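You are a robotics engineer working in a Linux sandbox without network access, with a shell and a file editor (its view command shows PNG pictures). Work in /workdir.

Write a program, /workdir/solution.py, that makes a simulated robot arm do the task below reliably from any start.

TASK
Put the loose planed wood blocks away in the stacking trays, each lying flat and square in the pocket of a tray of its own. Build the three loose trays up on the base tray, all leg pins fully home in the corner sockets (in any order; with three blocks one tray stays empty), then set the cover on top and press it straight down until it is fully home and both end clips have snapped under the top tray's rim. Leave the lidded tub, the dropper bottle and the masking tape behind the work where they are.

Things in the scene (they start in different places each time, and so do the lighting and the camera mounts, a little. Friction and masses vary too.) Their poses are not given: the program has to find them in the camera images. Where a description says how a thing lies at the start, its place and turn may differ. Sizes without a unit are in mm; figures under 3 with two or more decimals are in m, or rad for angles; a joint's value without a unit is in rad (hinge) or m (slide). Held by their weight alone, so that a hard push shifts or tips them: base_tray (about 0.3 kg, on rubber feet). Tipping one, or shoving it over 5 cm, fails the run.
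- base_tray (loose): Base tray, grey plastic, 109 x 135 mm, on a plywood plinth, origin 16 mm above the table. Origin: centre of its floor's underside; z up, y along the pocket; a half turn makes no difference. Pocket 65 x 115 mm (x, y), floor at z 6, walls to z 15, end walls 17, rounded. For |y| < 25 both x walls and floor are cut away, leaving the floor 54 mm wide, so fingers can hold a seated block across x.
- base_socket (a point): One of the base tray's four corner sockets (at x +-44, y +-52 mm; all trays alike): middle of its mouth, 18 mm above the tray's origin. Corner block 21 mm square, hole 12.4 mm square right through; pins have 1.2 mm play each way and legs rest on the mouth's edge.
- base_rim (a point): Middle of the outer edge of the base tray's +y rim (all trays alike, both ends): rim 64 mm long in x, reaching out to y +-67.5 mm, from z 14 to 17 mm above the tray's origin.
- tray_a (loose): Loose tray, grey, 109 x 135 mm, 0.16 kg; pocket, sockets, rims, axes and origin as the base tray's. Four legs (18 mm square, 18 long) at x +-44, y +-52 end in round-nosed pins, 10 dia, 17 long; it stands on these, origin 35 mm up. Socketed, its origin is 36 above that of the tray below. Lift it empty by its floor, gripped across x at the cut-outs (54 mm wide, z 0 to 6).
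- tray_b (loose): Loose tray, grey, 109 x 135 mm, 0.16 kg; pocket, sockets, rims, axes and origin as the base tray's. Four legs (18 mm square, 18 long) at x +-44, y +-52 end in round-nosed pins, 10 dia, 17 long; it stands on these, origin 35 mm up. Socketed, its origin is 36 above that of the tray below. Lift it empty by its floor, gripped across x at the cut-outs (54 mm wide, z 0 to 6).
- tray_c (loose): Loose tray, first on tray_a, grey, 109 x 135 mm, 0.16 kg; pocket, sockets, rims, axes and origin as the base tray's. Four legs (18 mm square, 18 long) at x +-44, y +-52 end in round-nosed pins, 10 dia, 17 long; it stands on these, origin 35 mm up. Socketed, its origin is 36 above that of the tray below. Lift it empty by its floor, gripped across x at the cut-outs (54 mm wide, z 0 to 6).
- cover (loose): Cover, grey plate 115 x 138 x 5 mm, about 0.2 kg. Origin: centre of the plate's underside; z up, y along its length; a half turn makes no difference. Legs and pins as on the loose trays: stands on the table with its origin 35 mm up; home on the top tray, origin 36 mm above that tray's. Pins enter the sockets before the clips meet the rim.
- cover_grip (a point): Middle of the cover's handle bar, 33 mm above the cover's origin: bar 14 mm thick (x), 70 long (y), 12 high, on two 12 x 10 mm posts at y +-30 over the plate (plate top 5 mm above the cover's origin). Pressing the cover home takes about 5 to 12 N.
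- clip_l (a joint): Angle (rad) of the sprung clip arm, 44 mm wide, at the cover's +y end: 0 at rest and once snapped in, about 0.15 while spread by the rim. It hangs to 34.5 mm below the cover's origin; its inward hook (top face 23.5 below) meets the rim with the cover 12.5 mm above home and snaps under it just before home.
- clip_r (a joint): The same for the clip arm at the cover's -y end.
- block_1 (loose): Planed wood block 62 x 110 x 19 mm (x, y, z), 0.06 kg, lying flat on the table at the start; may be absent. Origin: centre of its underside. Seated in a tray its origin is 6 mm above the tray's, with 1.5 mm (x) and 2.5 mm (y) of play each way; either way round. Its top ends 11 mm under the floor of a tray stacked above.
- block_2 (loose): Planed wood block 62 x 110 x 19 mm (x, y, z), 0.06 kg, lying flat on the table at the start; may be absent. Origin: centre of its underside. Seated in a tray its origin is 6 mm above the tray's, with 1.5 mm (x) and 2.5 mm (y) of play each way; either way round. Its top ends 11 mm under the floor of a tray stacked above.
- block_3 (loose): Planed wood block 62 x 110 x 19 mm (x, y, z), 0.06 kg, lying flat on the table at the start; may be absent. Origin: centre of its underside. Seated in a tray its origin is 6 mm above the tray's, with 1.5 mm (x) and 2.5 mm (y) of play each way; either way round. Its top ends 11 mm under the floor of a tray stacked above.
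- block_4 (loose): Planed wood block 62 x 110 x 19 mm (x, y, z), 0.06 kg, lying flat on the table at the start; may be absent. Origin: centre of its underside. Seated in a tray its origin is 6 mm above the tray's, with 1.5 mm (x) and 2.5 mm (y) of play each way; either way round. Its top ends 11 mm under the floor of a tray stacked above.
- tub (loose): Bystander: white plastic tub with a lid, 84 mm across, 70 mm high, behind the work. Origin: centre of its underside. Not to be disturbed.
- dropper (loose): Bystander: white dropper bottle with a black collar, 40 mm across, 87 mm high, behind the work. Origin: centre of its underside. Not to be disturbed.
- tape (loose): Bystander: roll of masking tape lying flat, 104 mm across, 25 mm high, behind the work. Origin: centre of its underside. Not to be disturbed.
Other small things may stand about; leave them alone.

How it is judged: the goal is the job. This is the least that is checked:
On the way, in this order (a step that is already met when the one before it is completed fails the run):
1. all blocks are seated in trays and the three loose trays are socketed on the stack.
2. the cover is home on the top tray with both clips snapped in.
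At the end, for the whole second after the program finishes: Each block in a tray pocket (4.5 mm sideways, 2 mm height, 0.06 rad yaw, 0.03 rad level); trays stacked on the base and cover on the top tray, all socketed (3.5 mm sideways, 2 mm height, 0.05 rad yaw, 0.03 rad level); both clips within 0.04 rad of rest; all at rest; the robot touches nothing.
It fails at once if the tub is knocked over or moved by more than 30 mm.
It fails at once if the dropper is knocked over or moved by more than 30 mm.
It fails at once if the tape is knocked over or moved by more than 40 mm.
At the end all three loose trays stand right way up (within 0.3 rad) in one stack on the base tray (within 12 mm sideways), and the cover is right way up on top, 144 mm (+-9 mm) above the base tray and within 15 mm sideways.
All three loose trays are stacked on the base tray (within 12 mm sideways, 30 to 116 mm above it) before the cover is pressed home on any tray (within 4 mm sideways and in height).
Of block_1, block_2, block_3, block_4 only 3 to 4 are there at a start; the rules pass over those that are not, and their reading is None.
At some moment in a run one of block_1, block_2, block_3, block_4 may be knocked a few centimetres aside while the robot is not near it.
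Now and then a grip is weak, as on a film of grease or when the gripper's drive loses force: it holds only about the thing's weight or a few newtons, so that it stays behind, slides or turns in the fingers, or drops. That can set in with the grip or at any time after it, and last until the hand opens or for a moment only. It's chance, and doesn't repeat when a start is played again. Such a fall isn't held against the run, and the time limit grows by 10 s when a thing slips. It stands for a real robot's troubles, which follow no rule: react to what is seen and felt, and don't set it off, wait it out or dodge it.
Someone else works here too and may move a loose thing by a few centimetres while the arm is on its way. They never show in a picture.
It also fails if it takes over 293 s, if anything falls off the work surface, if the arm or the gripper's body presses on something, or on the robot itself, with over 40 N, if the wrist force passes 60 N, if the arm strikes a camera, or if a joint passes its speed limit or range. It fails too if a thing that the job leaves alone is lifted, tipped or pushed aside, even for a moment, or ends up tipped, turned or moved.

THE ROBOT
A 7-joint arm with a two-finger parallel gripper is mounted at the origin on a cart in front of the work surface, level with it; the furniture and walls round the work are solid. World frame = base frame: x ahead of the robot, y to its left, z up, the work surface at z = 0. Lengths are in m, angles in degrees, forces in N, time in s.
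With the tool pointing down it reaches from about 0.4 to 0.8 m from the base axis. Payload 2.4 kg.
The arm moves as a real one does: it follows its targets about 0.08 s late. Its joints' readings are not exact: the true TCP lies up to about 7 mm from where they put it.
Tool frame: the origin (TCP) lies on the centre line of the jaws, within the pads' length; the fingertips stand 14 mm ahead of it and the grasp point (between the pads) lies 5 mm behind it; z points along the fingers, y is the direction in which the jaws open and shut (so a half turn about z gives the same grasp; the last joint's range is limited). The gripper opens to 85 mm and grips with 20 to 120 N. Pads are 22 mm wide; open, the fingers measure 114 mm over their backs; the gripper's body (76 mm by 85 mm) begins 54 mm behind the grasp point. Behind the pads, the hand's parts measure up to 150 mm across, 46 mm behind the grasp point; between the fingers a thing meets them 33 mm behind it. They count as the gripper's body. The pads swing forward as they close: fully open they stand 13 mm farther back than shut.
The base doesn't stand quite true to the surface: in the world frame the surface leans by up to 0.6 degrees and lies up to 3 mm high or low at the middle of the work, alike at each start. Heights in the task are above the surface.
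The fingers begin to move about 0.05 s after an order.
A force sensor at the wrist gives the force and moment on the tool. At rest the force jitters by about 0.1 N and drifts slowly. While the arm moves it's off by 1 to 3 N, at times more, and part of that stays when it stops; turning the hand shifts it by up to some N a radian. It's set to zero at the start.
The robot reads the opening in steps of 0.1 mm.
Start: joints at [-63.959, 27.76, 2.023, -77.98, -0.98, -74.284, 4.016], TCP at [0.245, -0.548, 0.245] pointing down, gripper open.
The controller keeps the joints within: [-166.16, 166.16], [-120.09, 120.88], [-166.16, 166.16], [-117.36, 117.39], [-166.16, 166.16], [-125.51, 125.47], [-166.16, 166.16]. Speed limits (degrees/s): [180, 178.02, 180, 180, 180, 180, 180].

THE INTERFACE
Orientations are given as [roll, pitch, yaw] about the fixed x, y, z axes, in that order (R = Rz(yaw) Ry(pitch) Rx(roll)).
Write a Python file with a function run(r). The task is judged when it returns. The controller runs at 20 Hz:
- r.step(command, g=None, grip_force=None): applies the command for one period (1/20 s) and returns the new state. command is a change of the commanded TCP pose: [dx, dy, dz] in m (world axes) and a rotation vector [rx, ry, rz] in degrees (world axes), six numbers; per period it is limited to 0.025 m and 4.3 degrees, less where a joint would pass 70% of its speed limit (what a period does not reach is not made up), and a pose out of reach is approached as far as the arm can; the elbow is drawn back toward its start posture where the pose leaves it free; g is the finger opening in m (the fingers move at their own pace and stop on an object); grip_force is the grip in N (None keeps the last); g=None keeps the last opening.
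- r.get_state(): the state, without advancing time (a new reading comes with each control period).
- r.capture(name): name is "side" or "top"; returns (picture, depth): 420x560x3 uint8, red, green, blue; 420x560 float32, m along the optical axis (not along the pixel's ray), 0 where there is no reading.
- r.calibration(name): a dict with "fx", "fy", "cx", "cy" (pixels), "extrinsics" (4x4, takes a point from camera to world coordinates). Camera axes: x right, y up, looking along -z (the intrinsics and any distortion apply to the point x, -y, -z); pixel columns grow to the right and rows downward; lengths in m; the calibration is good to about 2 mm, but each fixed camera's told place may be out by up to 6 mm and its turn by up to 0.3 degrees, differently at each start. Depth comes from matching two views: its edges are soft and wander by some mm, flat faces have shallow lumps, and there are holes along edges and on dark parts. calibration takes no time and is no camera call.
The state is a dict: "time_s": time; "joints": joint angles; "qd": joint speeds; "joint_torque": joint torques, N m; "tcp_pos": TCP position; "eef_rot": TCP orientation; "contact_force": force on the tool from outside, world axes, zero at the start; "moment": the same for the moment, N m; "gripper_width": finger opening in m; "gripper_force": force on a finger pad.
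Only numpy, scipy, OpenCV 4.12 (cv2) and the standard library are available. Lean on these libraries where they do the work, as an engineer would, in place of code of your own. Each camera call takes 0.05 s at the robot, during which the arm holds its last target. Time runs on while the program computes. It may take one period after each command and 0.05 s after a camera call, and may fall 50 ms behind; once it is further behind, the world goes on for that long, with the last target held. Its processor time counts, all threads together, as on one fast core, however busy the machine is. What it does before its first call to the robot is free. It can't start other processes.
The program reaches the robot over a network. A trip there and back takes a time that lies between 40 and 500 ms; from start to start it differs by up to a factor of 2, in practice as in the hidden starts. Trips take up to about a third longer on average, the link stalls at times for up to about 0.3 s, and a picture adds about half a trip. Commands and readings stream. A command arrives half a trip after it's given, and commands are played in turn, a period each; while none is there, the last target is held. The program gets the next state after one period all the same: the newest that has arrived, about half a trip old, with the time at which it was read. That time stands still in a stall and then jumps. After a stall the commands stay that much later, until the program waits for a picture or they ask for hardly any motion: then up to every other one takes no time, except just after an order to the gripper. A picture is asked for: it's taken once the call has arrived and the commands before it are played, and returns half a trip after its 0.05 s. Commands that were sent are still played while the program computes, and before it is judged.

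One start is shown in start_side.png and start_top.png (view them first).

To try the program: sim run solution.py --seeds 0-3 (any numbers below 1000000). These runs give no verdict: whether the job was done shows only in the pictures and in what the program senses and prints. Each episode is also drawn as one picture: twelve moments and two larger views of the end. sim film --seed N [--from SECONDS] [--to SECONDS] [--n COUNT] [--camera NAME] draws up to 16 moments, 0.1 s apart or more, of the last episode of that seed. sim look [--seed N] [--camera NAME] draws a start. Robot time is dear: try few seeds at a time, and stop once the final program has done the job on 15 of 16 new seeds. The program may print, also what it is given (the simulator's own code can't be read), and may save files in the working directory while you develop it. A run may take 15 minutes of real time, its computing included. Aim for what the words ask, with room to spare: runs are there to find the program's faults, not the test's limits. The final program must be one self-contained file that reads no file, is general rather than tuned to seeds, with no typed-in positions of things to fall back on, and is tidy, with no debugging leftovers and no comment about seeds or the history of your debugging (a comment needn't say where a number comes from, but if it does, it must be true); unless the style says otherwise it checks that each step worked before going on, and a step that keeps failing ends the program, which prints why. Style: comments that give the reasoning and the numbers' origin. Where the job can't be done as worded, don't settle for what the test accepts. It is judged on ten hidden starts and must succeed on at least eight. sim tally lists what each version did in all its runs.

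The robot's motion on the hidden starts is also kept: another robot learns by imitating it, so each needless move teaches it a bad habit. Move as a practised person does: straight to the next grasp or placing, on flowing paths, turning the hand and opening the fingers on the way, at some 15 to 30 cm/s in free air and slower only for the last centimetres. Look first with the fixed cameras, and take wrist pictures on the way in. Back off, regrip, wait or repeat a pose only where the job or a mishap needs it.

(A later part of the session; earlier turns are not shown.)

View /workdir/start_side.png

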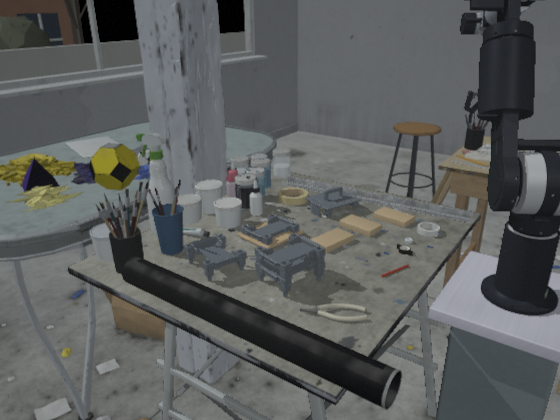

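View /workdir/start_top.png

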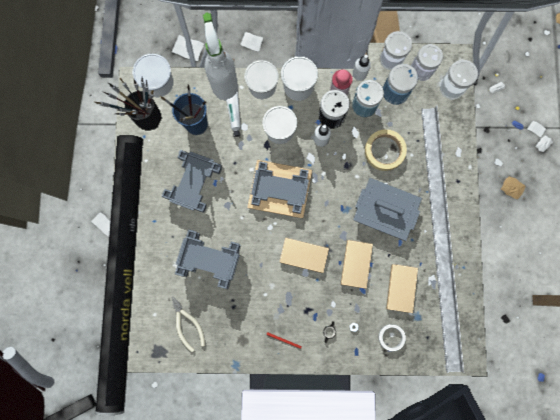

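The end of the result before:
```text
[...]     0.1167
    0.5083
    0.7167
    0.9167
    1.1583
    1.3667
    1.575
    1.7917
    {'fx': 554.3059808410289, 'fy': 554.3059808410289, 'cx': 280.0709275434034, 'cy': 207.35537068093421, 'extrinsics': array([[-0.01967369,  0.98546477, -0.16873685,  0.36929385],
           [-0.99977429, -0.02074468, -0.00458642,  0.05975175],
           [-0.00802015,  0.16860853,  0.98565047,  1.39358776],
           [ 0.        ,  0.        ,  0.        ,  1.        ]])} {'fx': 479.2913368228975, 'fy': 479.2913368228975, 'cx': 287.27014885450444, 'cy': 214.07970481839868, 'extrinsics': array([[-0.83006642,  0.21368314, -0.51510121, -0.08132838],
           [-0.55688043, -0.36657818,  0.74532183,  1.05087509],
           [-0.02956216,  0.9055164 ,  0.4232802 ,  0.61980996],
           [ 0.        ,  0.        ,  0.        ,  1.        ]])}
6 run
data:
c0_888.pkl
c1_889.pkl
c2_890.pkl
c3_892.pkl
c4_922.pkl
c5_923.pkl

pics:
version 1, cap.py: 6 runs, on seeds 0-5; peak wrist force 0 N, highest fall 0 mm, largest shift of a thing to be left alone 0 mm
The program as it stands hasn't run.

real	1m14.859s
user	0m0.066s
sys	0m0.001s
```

```bash
cd /workdir; cat > v1.py <<'E'
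import pickle,glob,cv2,numpy as np
def cloud(depth,c):
    h,w=depth.shape; u,v=np.meshgrid(np.arange(w),np.arange(h))
    P=np.stack([(u-c['cx'])/c['fx']*depth,-(v-c['cy'])/c['fy']*depth,-depth],-1)
    E=c['extrinsics']; return P@E[:3,:3].T+E[:3,3]
if __name__=='__main__':
  fs=sorted(glob.glob('data/c*'))
  ims=[]
  for f in fs:
    d=pickle.load(open(f,'rb')); im,dp=d['top'][0]
    ims.append(cv2.resize(im[90:350,130:470,::-1],None,fx=2,fy=2,interpolation=cv2.INTER_CUBIC))
  cv2.imwrite('pics/all.png',np.vstack([np.hstack(ims[i:i+2]) for i in (0,2,4)]))
  d=pickle.load(open(fs[0],'rb')); im,dp=d['top'][0]
  print(d['cal_top'].keys())
  P=cloud(dp,d['cal_top']); z=P[...,2]
  zc=cv2.applyColorMap(np.clip((z+.01)/.1*255,0,255).astype(np.uint8),cv2.COLORMAP_TURBO); zc[dp==0]=0
  sl=np.s_[130:330,150:440]
  cv2.imwrite('pics/z.png',np.vstack([cv2.resize(a[sl],None,fx=4,fy=4,interpolation=cv2.INTER_NEAREST) for a in (im[...,::-1],zc)]))
  D=np.array([x[1] for x in d['top']]); I=np.array([x[0] for x in d['top']]).astype(float)
  ok=(D>0).all(0); print(np.median(D.std(0)[ok]),np.median(I.std(0)))
E
python3 v1.py
```

View /workdir/pics/all.png

View /workdir/pics/z.png

```text
dict_keys(['fx', 'fy', 'cx', 'cy', 'extrinsics'])
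0.0033204528 1.224744871391589
```

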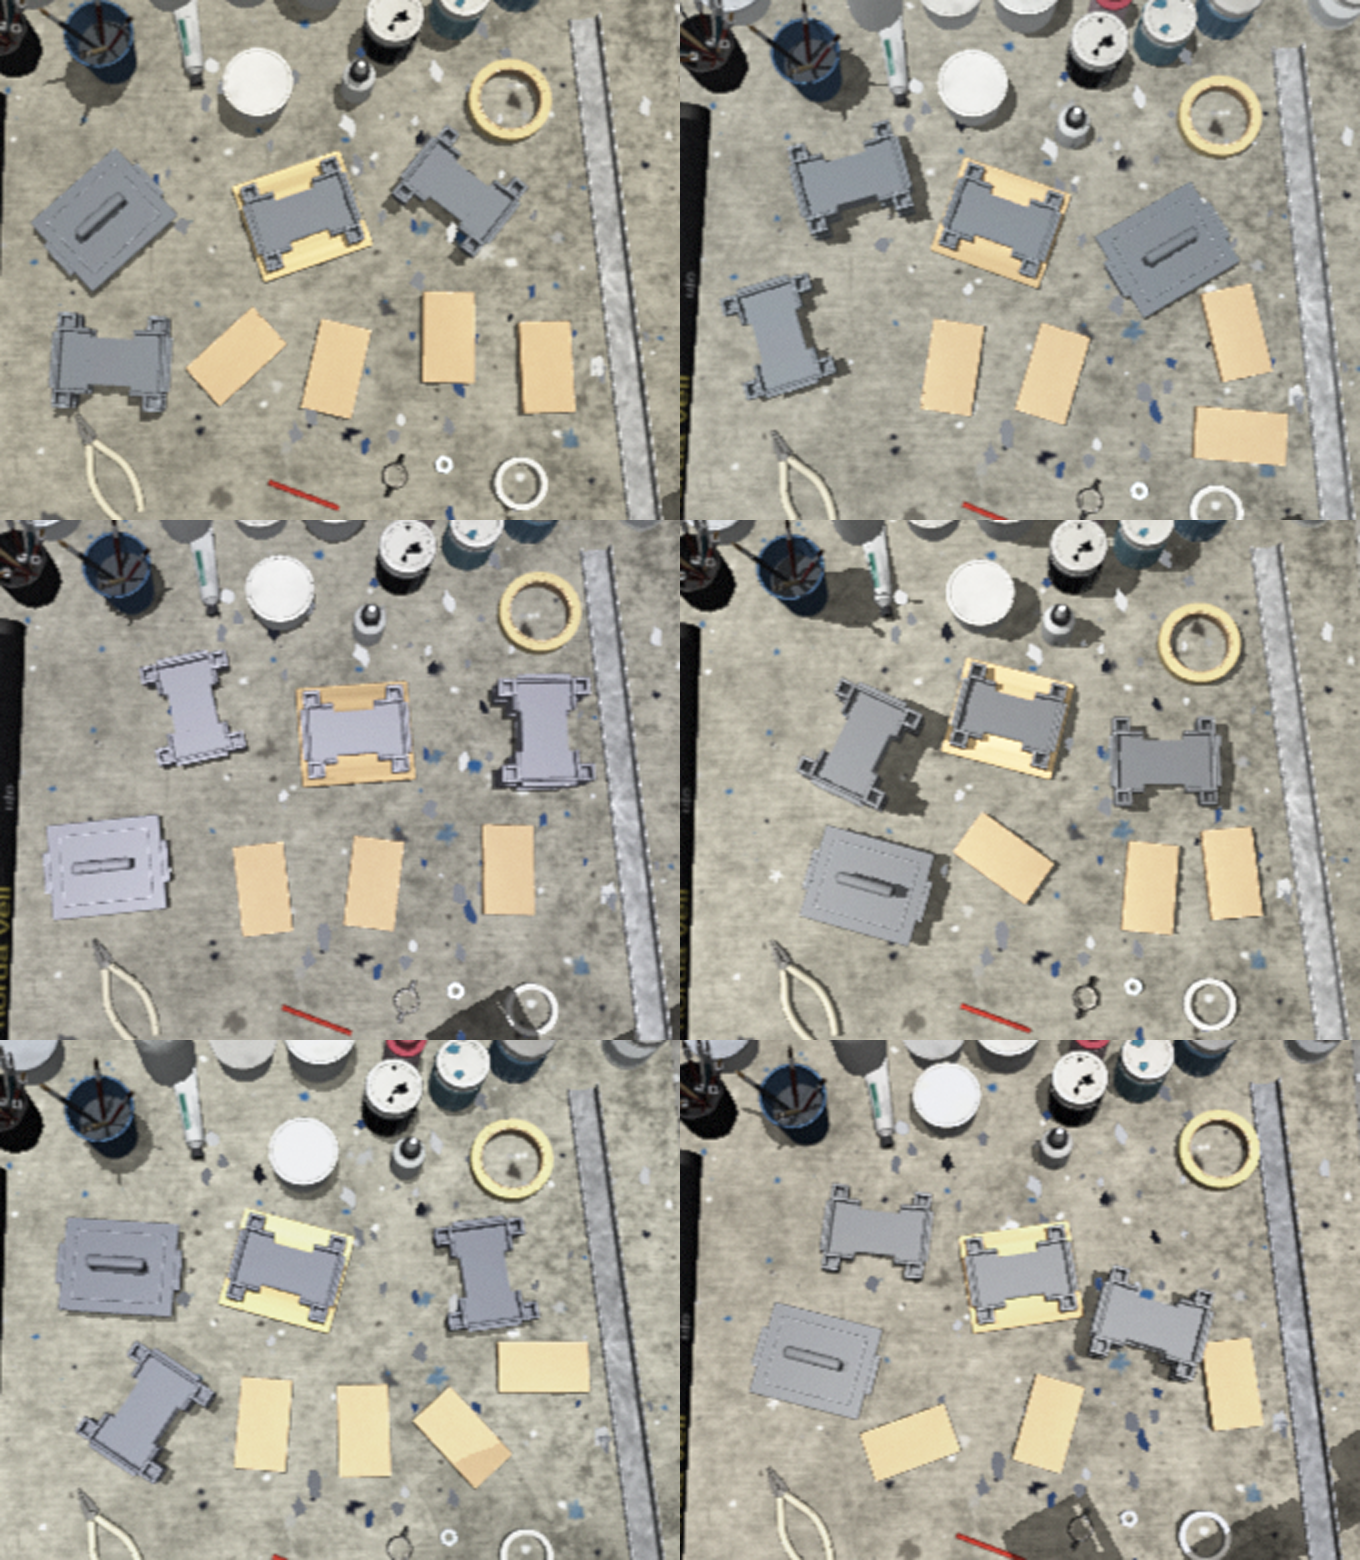

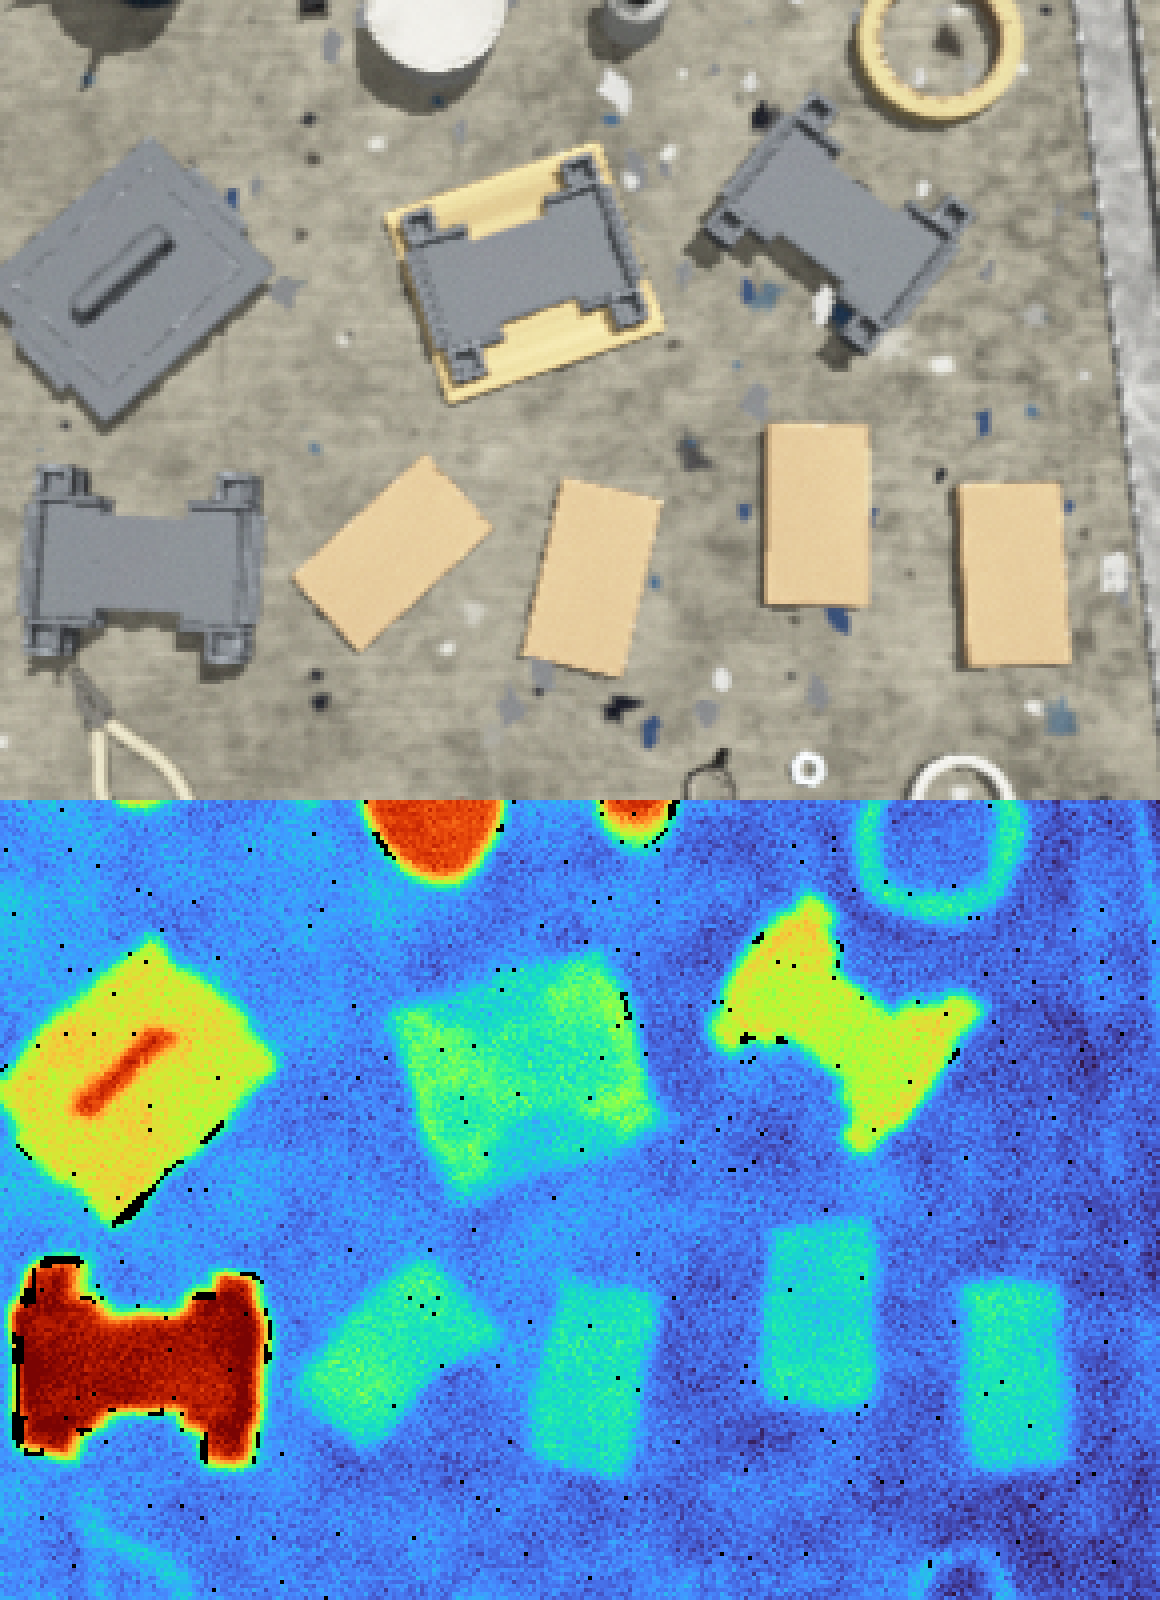

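```bash
cd /workdir; cat > ex1.py <<'E'
import numpy as np, pickle, os
from scipy.spatial.transform import Rotation as Ro
def run(r):
    s=r.get_state(); log=[]; caps=[]
    P=s['tcp_pos'].copy(); R=Ro.from_euler('xyz',s['eef_rot'],degrees=True)
    def go(p,yaw,g=None,v=.25):
        nonlocal P,R
        R1=Ro.from_euler('xyz',[180,0,yaw],degrees=True); rv=(R1*R.inv()).as_rotvec(degrees=True); d=np.array(p)-P
        n=int(max(np.linalg.norm(d)/v*1.5,np.linalg.norm(rv)/60*1.5,.4)*20)
        t=np.linspace(0,1,n+1); u=3*t**2-2*t**3; P0=P
        for a,b in zip(np.diff(u),u[1:]):
            log.append((P0+d*b,r.step(np.r_[d*a,rv*a],g)))
        P=np.array(p,float);R=R1
        for i in range(10): log.append((P,r.step(np.zeros(6),g)))
    def cap():
        caps.append((r.capture('top'),r.capture('side'),r.get_state())); s=r.get_state(); print(s['time_s'],np.round((s['tcp_pos']-P)*1e3,2),s['eef_rot'].round(2),s['joints'].round(1),s['contact_force'].round(2),s['gripper_width'])
    cap()
    for p,y,g in [((.45,-.25,.12),0,None),((.45,-.1,.1),0,None),((.45,.05,.1),60,.062),((.45,.28,.16),90,None),((.62,.25,.16),0,.085),((.62,0,.12),90,.062),((.62,0,.12),-90,.054),((.62,0,.2),-60,.014),((.62,-.22,.14),-30,.085)]:
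        go(p,y,g); cap()
    pickle.dump(dict(log=log,caps=caps,top=r.calibration('top'),side=r.calibration('side')),open('data/ex1.pkl','wb'))
E
sim run ex1.py --seeds 0; cat > v2.py <<'E'
import pickle,cv2,numpy as np
d=pickle.load(open('data/ex1.pkl','rb'))
T=[cv2.resize(c[0][0][90:350,110:490,::-1],None,fx=1.5,fy=1.5,interpolation=cv2.INTER_CUBIC) for c in d['caps'][1:]]
cv2.imwrite('pics/t.png',np.vstack([np.hstack(T[i:i+3]) for i in (0,3,6)]))
T=[cv2.resize(c[1][0][100:310,170:450,::-1],None,fx=2.2,fy=2.2,interpolation=cv2.INTER_CUBIC) for c in d['caps'][1:]]
cv2.imwrite('pics/s.png',np.vstack([np.hstack(T[i:i+3]) for i in (0,3,6)]))
E
python3 v2.py; ls pics; sim look --camera foo
```

View /workdir/pics/t.png

View /workdir/pics/s.png

```text
seed 0: ran (28.56 s)
  peaks (forces smoothed over 0.04 s; joint_speed as a share of its limit): {'wrist_N': 1.56, 'joint_speed': 0.39}
  printed:
    0.425 [-0. -0. -0.] [-1.800e+02  1.100e-01 -6.588e+01] [-64.   27.8   2.  -78.   -1.  -74.3   4. ] [-0.05  0.01  0.01] 0.085384
    3.6667 [-0.   -0.49  0.91] [ 1.7999e+02 -1.0000e-01 -1.0000e-02] [ -32.2   23.8    8.7 -103.6   -4.4  -52.9  -21.5] [-1.67 -0.58 -0.15] 0.085384
    5.6083 [ 0.1  -0.61  0.93] [ 1.7999e+02 -1.3000e-01 -3.0000e-02] [ -11.9   20.6    4.3 -112.3   -2.1  -47.    -6.4] [-1.59 -0.58  0.07] 0.085384
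    8.0833 [ 0.12 -0.51  0.94] [ 1.7999e+02 -1.0000e-01  5.9990e+01] [   4.5   19.3    7.3 -114.2   -3.2  -46.6  -46.4] [-1.52 -2.2  -0.06] 0.061984
    10.5 [ 0.14 -0.55  0.94] [ 1.800e+02 -9.000e-02  8.998e+01] [ 27.3  22.2  10.6 -99.1  -4.6 -59.  -50.5] [-1.16 -2.8   0.19] 0.061984
    13.7417 [ 0.1  -0.34  1.01] [-1.7999e+02 -1.0000e-01 -1.0000e-02] [ 26.5  41.1  -2.8 -69.1   1.9 -69.8  23.7] [-1.68 -0.6   0.04] 0.08496799999999999
    17.0667 [ 0.06 -0.34  0.92] [-1.8e+02 -1.0e-01  9.0e+01] [ -3.   35.3   9.1 -84.5  -5.9 -60.6 -82.6] [-1.16 -2.85 -0.01] 0.061984
    22.65 [ 0.1  -0.27  1.02] [-1.800e+02 -8.000e-02 -9.001e+01] [ 10.9  40.  -12.5 -79.2   9.  -61.8  87.1] [ 0.67 -0.05  0.18] 0.053975999999999996
    24.6167 [ 0.14 -0.32  0.94] [-1.8e+02 -1.1e-01 -6.0e+01] [  4.8  33.   -2.5 -76.7   1.3 -70.3  62.3] [-0.1   0.27  0.01] 0.014039999999999999
    27.1917 [ 0.08 -0.42  0.93] [ 1.7999e+02 -1.1000e-01 -3.0000e+01] [-18.9  39.4   3.9 -74.3  -2.7 -66.2  15.2] [-1.08  0.02  0.13] 0.08496799999999999
seed 0 drawn, picture: /workdir/pics/film_7_0.png
1 run
all.png
film_7_0.png
s.png
t.png
z.png
refused: cameras: side, top
```

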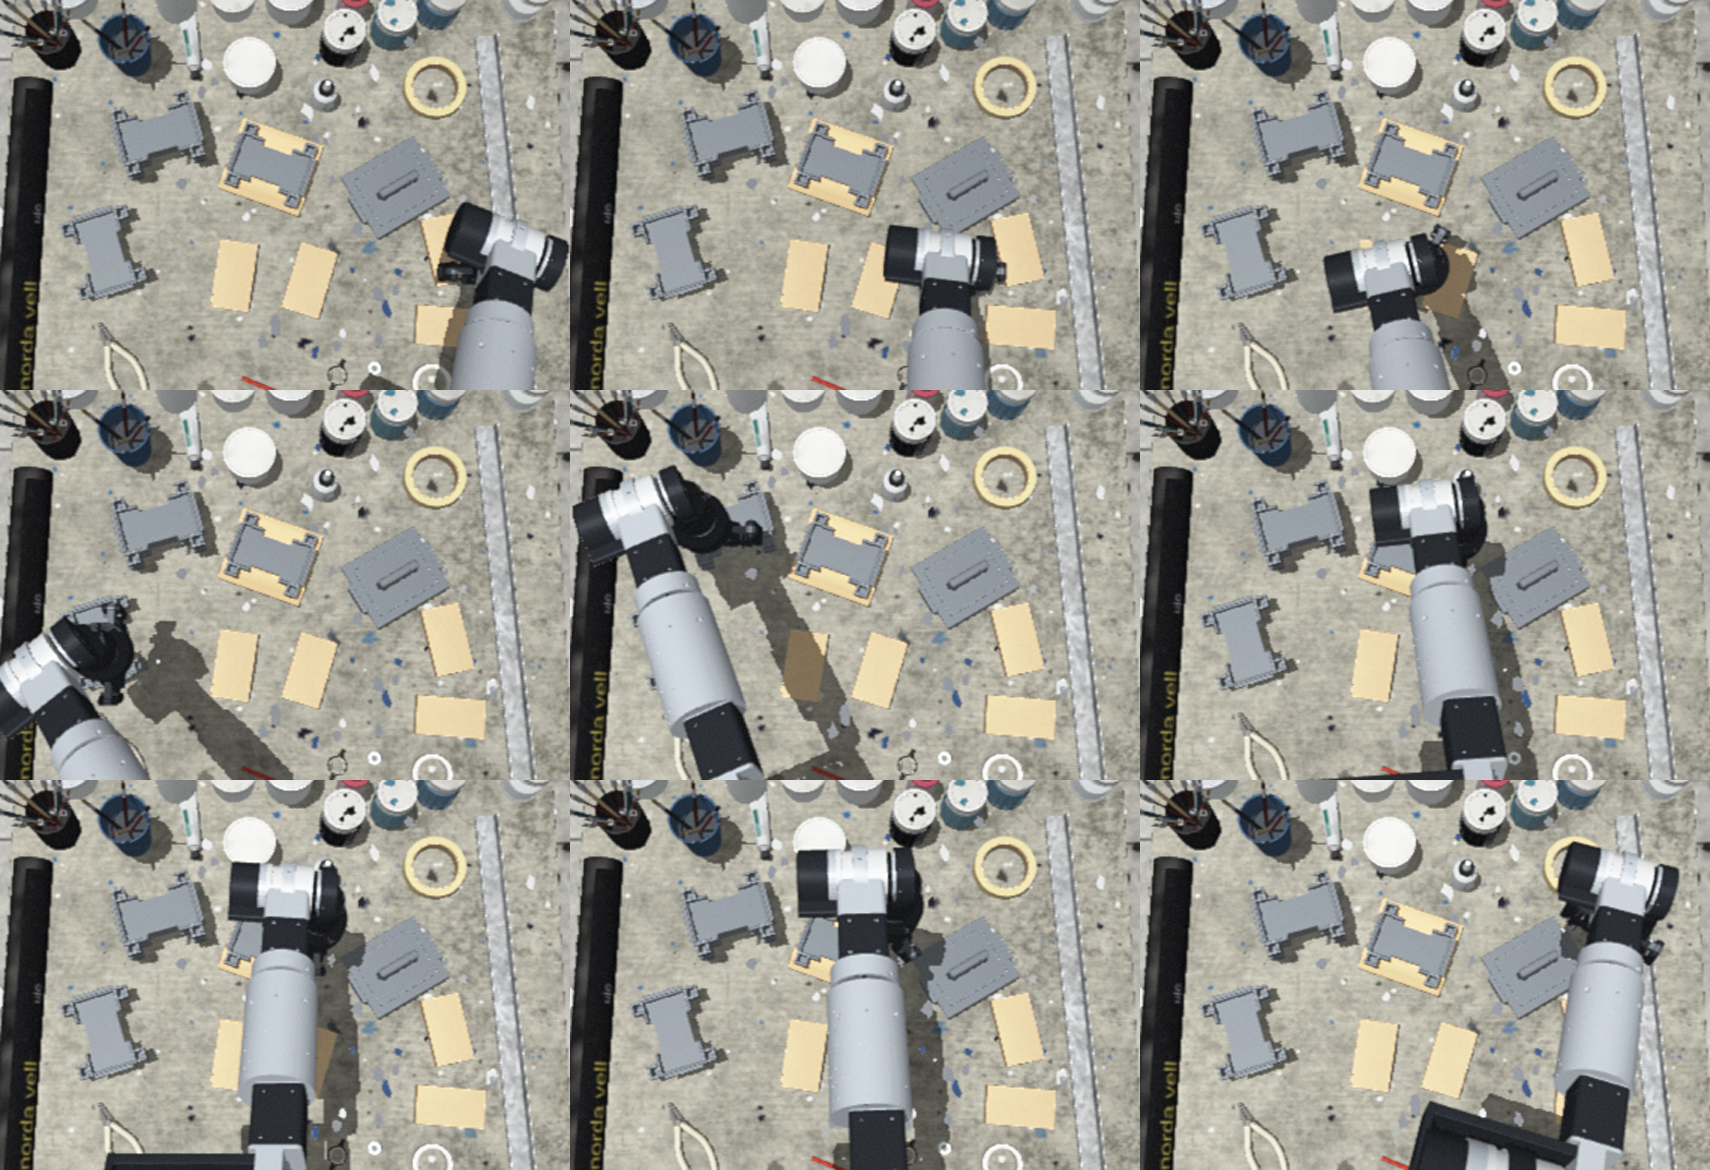

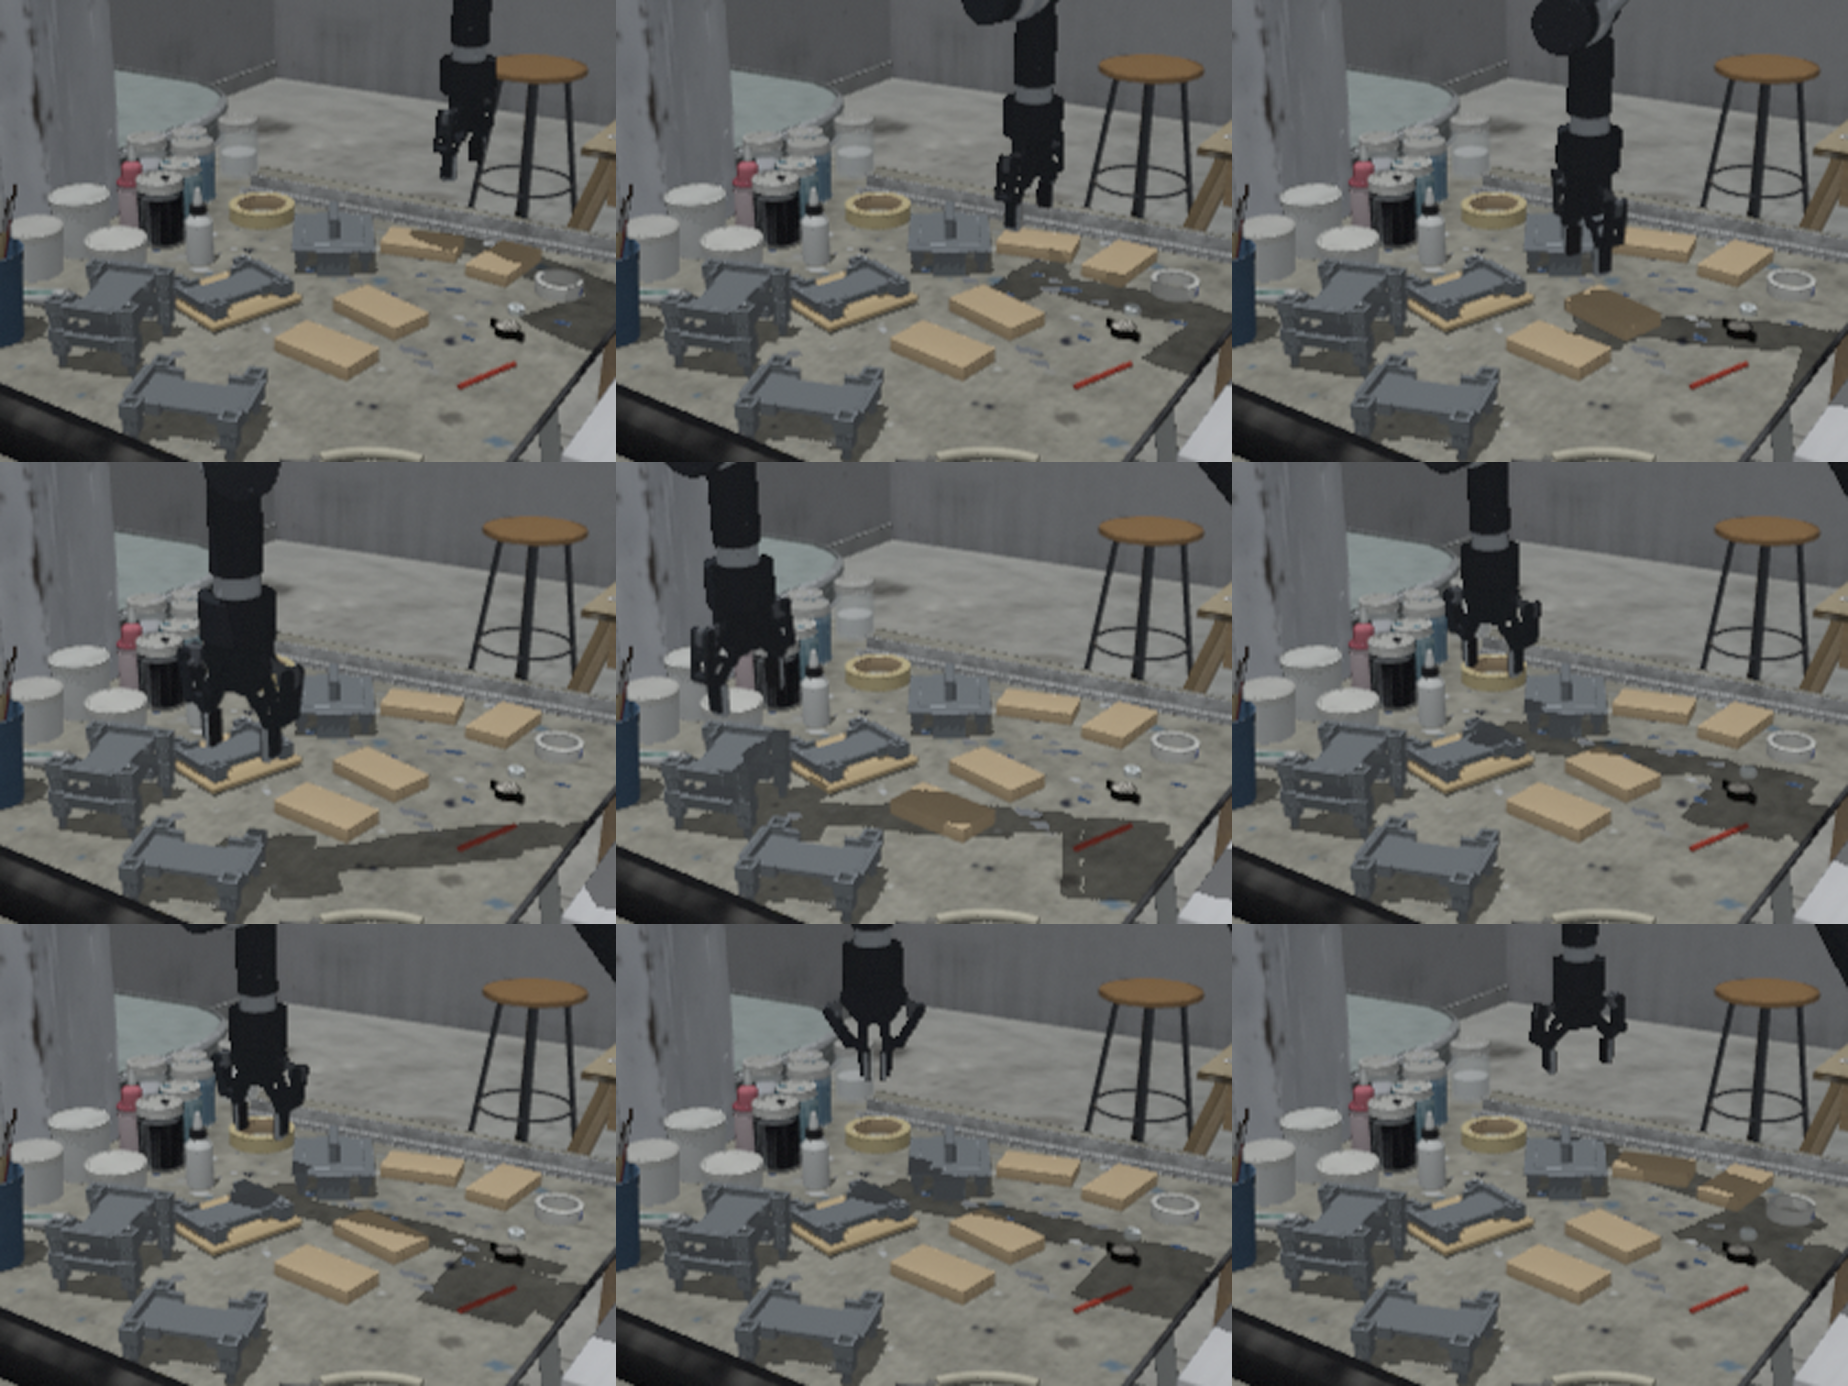

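```bash
cd /workdir; cat > v3.py <<'E'
import pickle,cv2,numpy as np
d=pickle.load(open('data/ex1.pkl','rb'))
def ch(im):
    f=im.astype(float)+2; c=np.log(f[...,2]/f[...,0]); return cv2.applyColorMap(np.clip((c+.6)/.9*255,0,255).astype(np.uint8),cv2.COLORMAP_TURBO)
up=lambda a,k:cv2.resize(a,None,fx=k,fy=k,interpolation=cv2.INTER_NEAREST)
im,dp=d['caps'][3][1]; sl=np.s_[150:300,180:420]
z=cv2.applyColorMap(np.clip((dp-1)/.7*255,0,255).astype(np.uint8),cv2.COLORMAP_TURBO); z[dp==0]=0
cv2.imwrite('pics/s.png',np.vstack([up(cv2.convertScaleAbs(im[...,::-1],alpha=1.4)[sl],6),up(ch(im)[sl],6)]))
cv2.imwrite('pics/z.png',up(z[sl],4))
im,dp=d['caps'][5][0]; sl=np.s_[140:290,150:390]
cv2.imwrite('pics/t.png',np.vstack([up(im[...,::-1][sl],6),up(ch(im)[sl],6)]))
print(d['caps'][0][0][0][262,256:300].T)
E
python3 v3.py
```

View /workdir/pics/t.png

View /workdir/pics/s.png

View /workdir/pics/film_7_0.png

```text
[[235 232 234 234 233 231 234 232 232 230 230 231 230 229 229 230 229 230
  230 228 229 229 230 236 205 133 161 163 165 172 176 173 175 179 175 179
  180 182 185 179 175 173 175 179]
 [216 212 214 212 210 207 211 208 210 207 205 207 209 207 206 205 206 207
  206 205 206 205 206 213 178 129 158 160 162 168 174 171 173 175 172 177
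  177 182 182 177 173 169 172 174]
 [172 168 172 171 167 164 170 167 169 165 164 165 167 163 164 164 164 164
  163 163 164 164 164 171 141 115 145 149 152 156 160 158 156 162 161 164
  163 168 169 163 157 156 159 163]]
```

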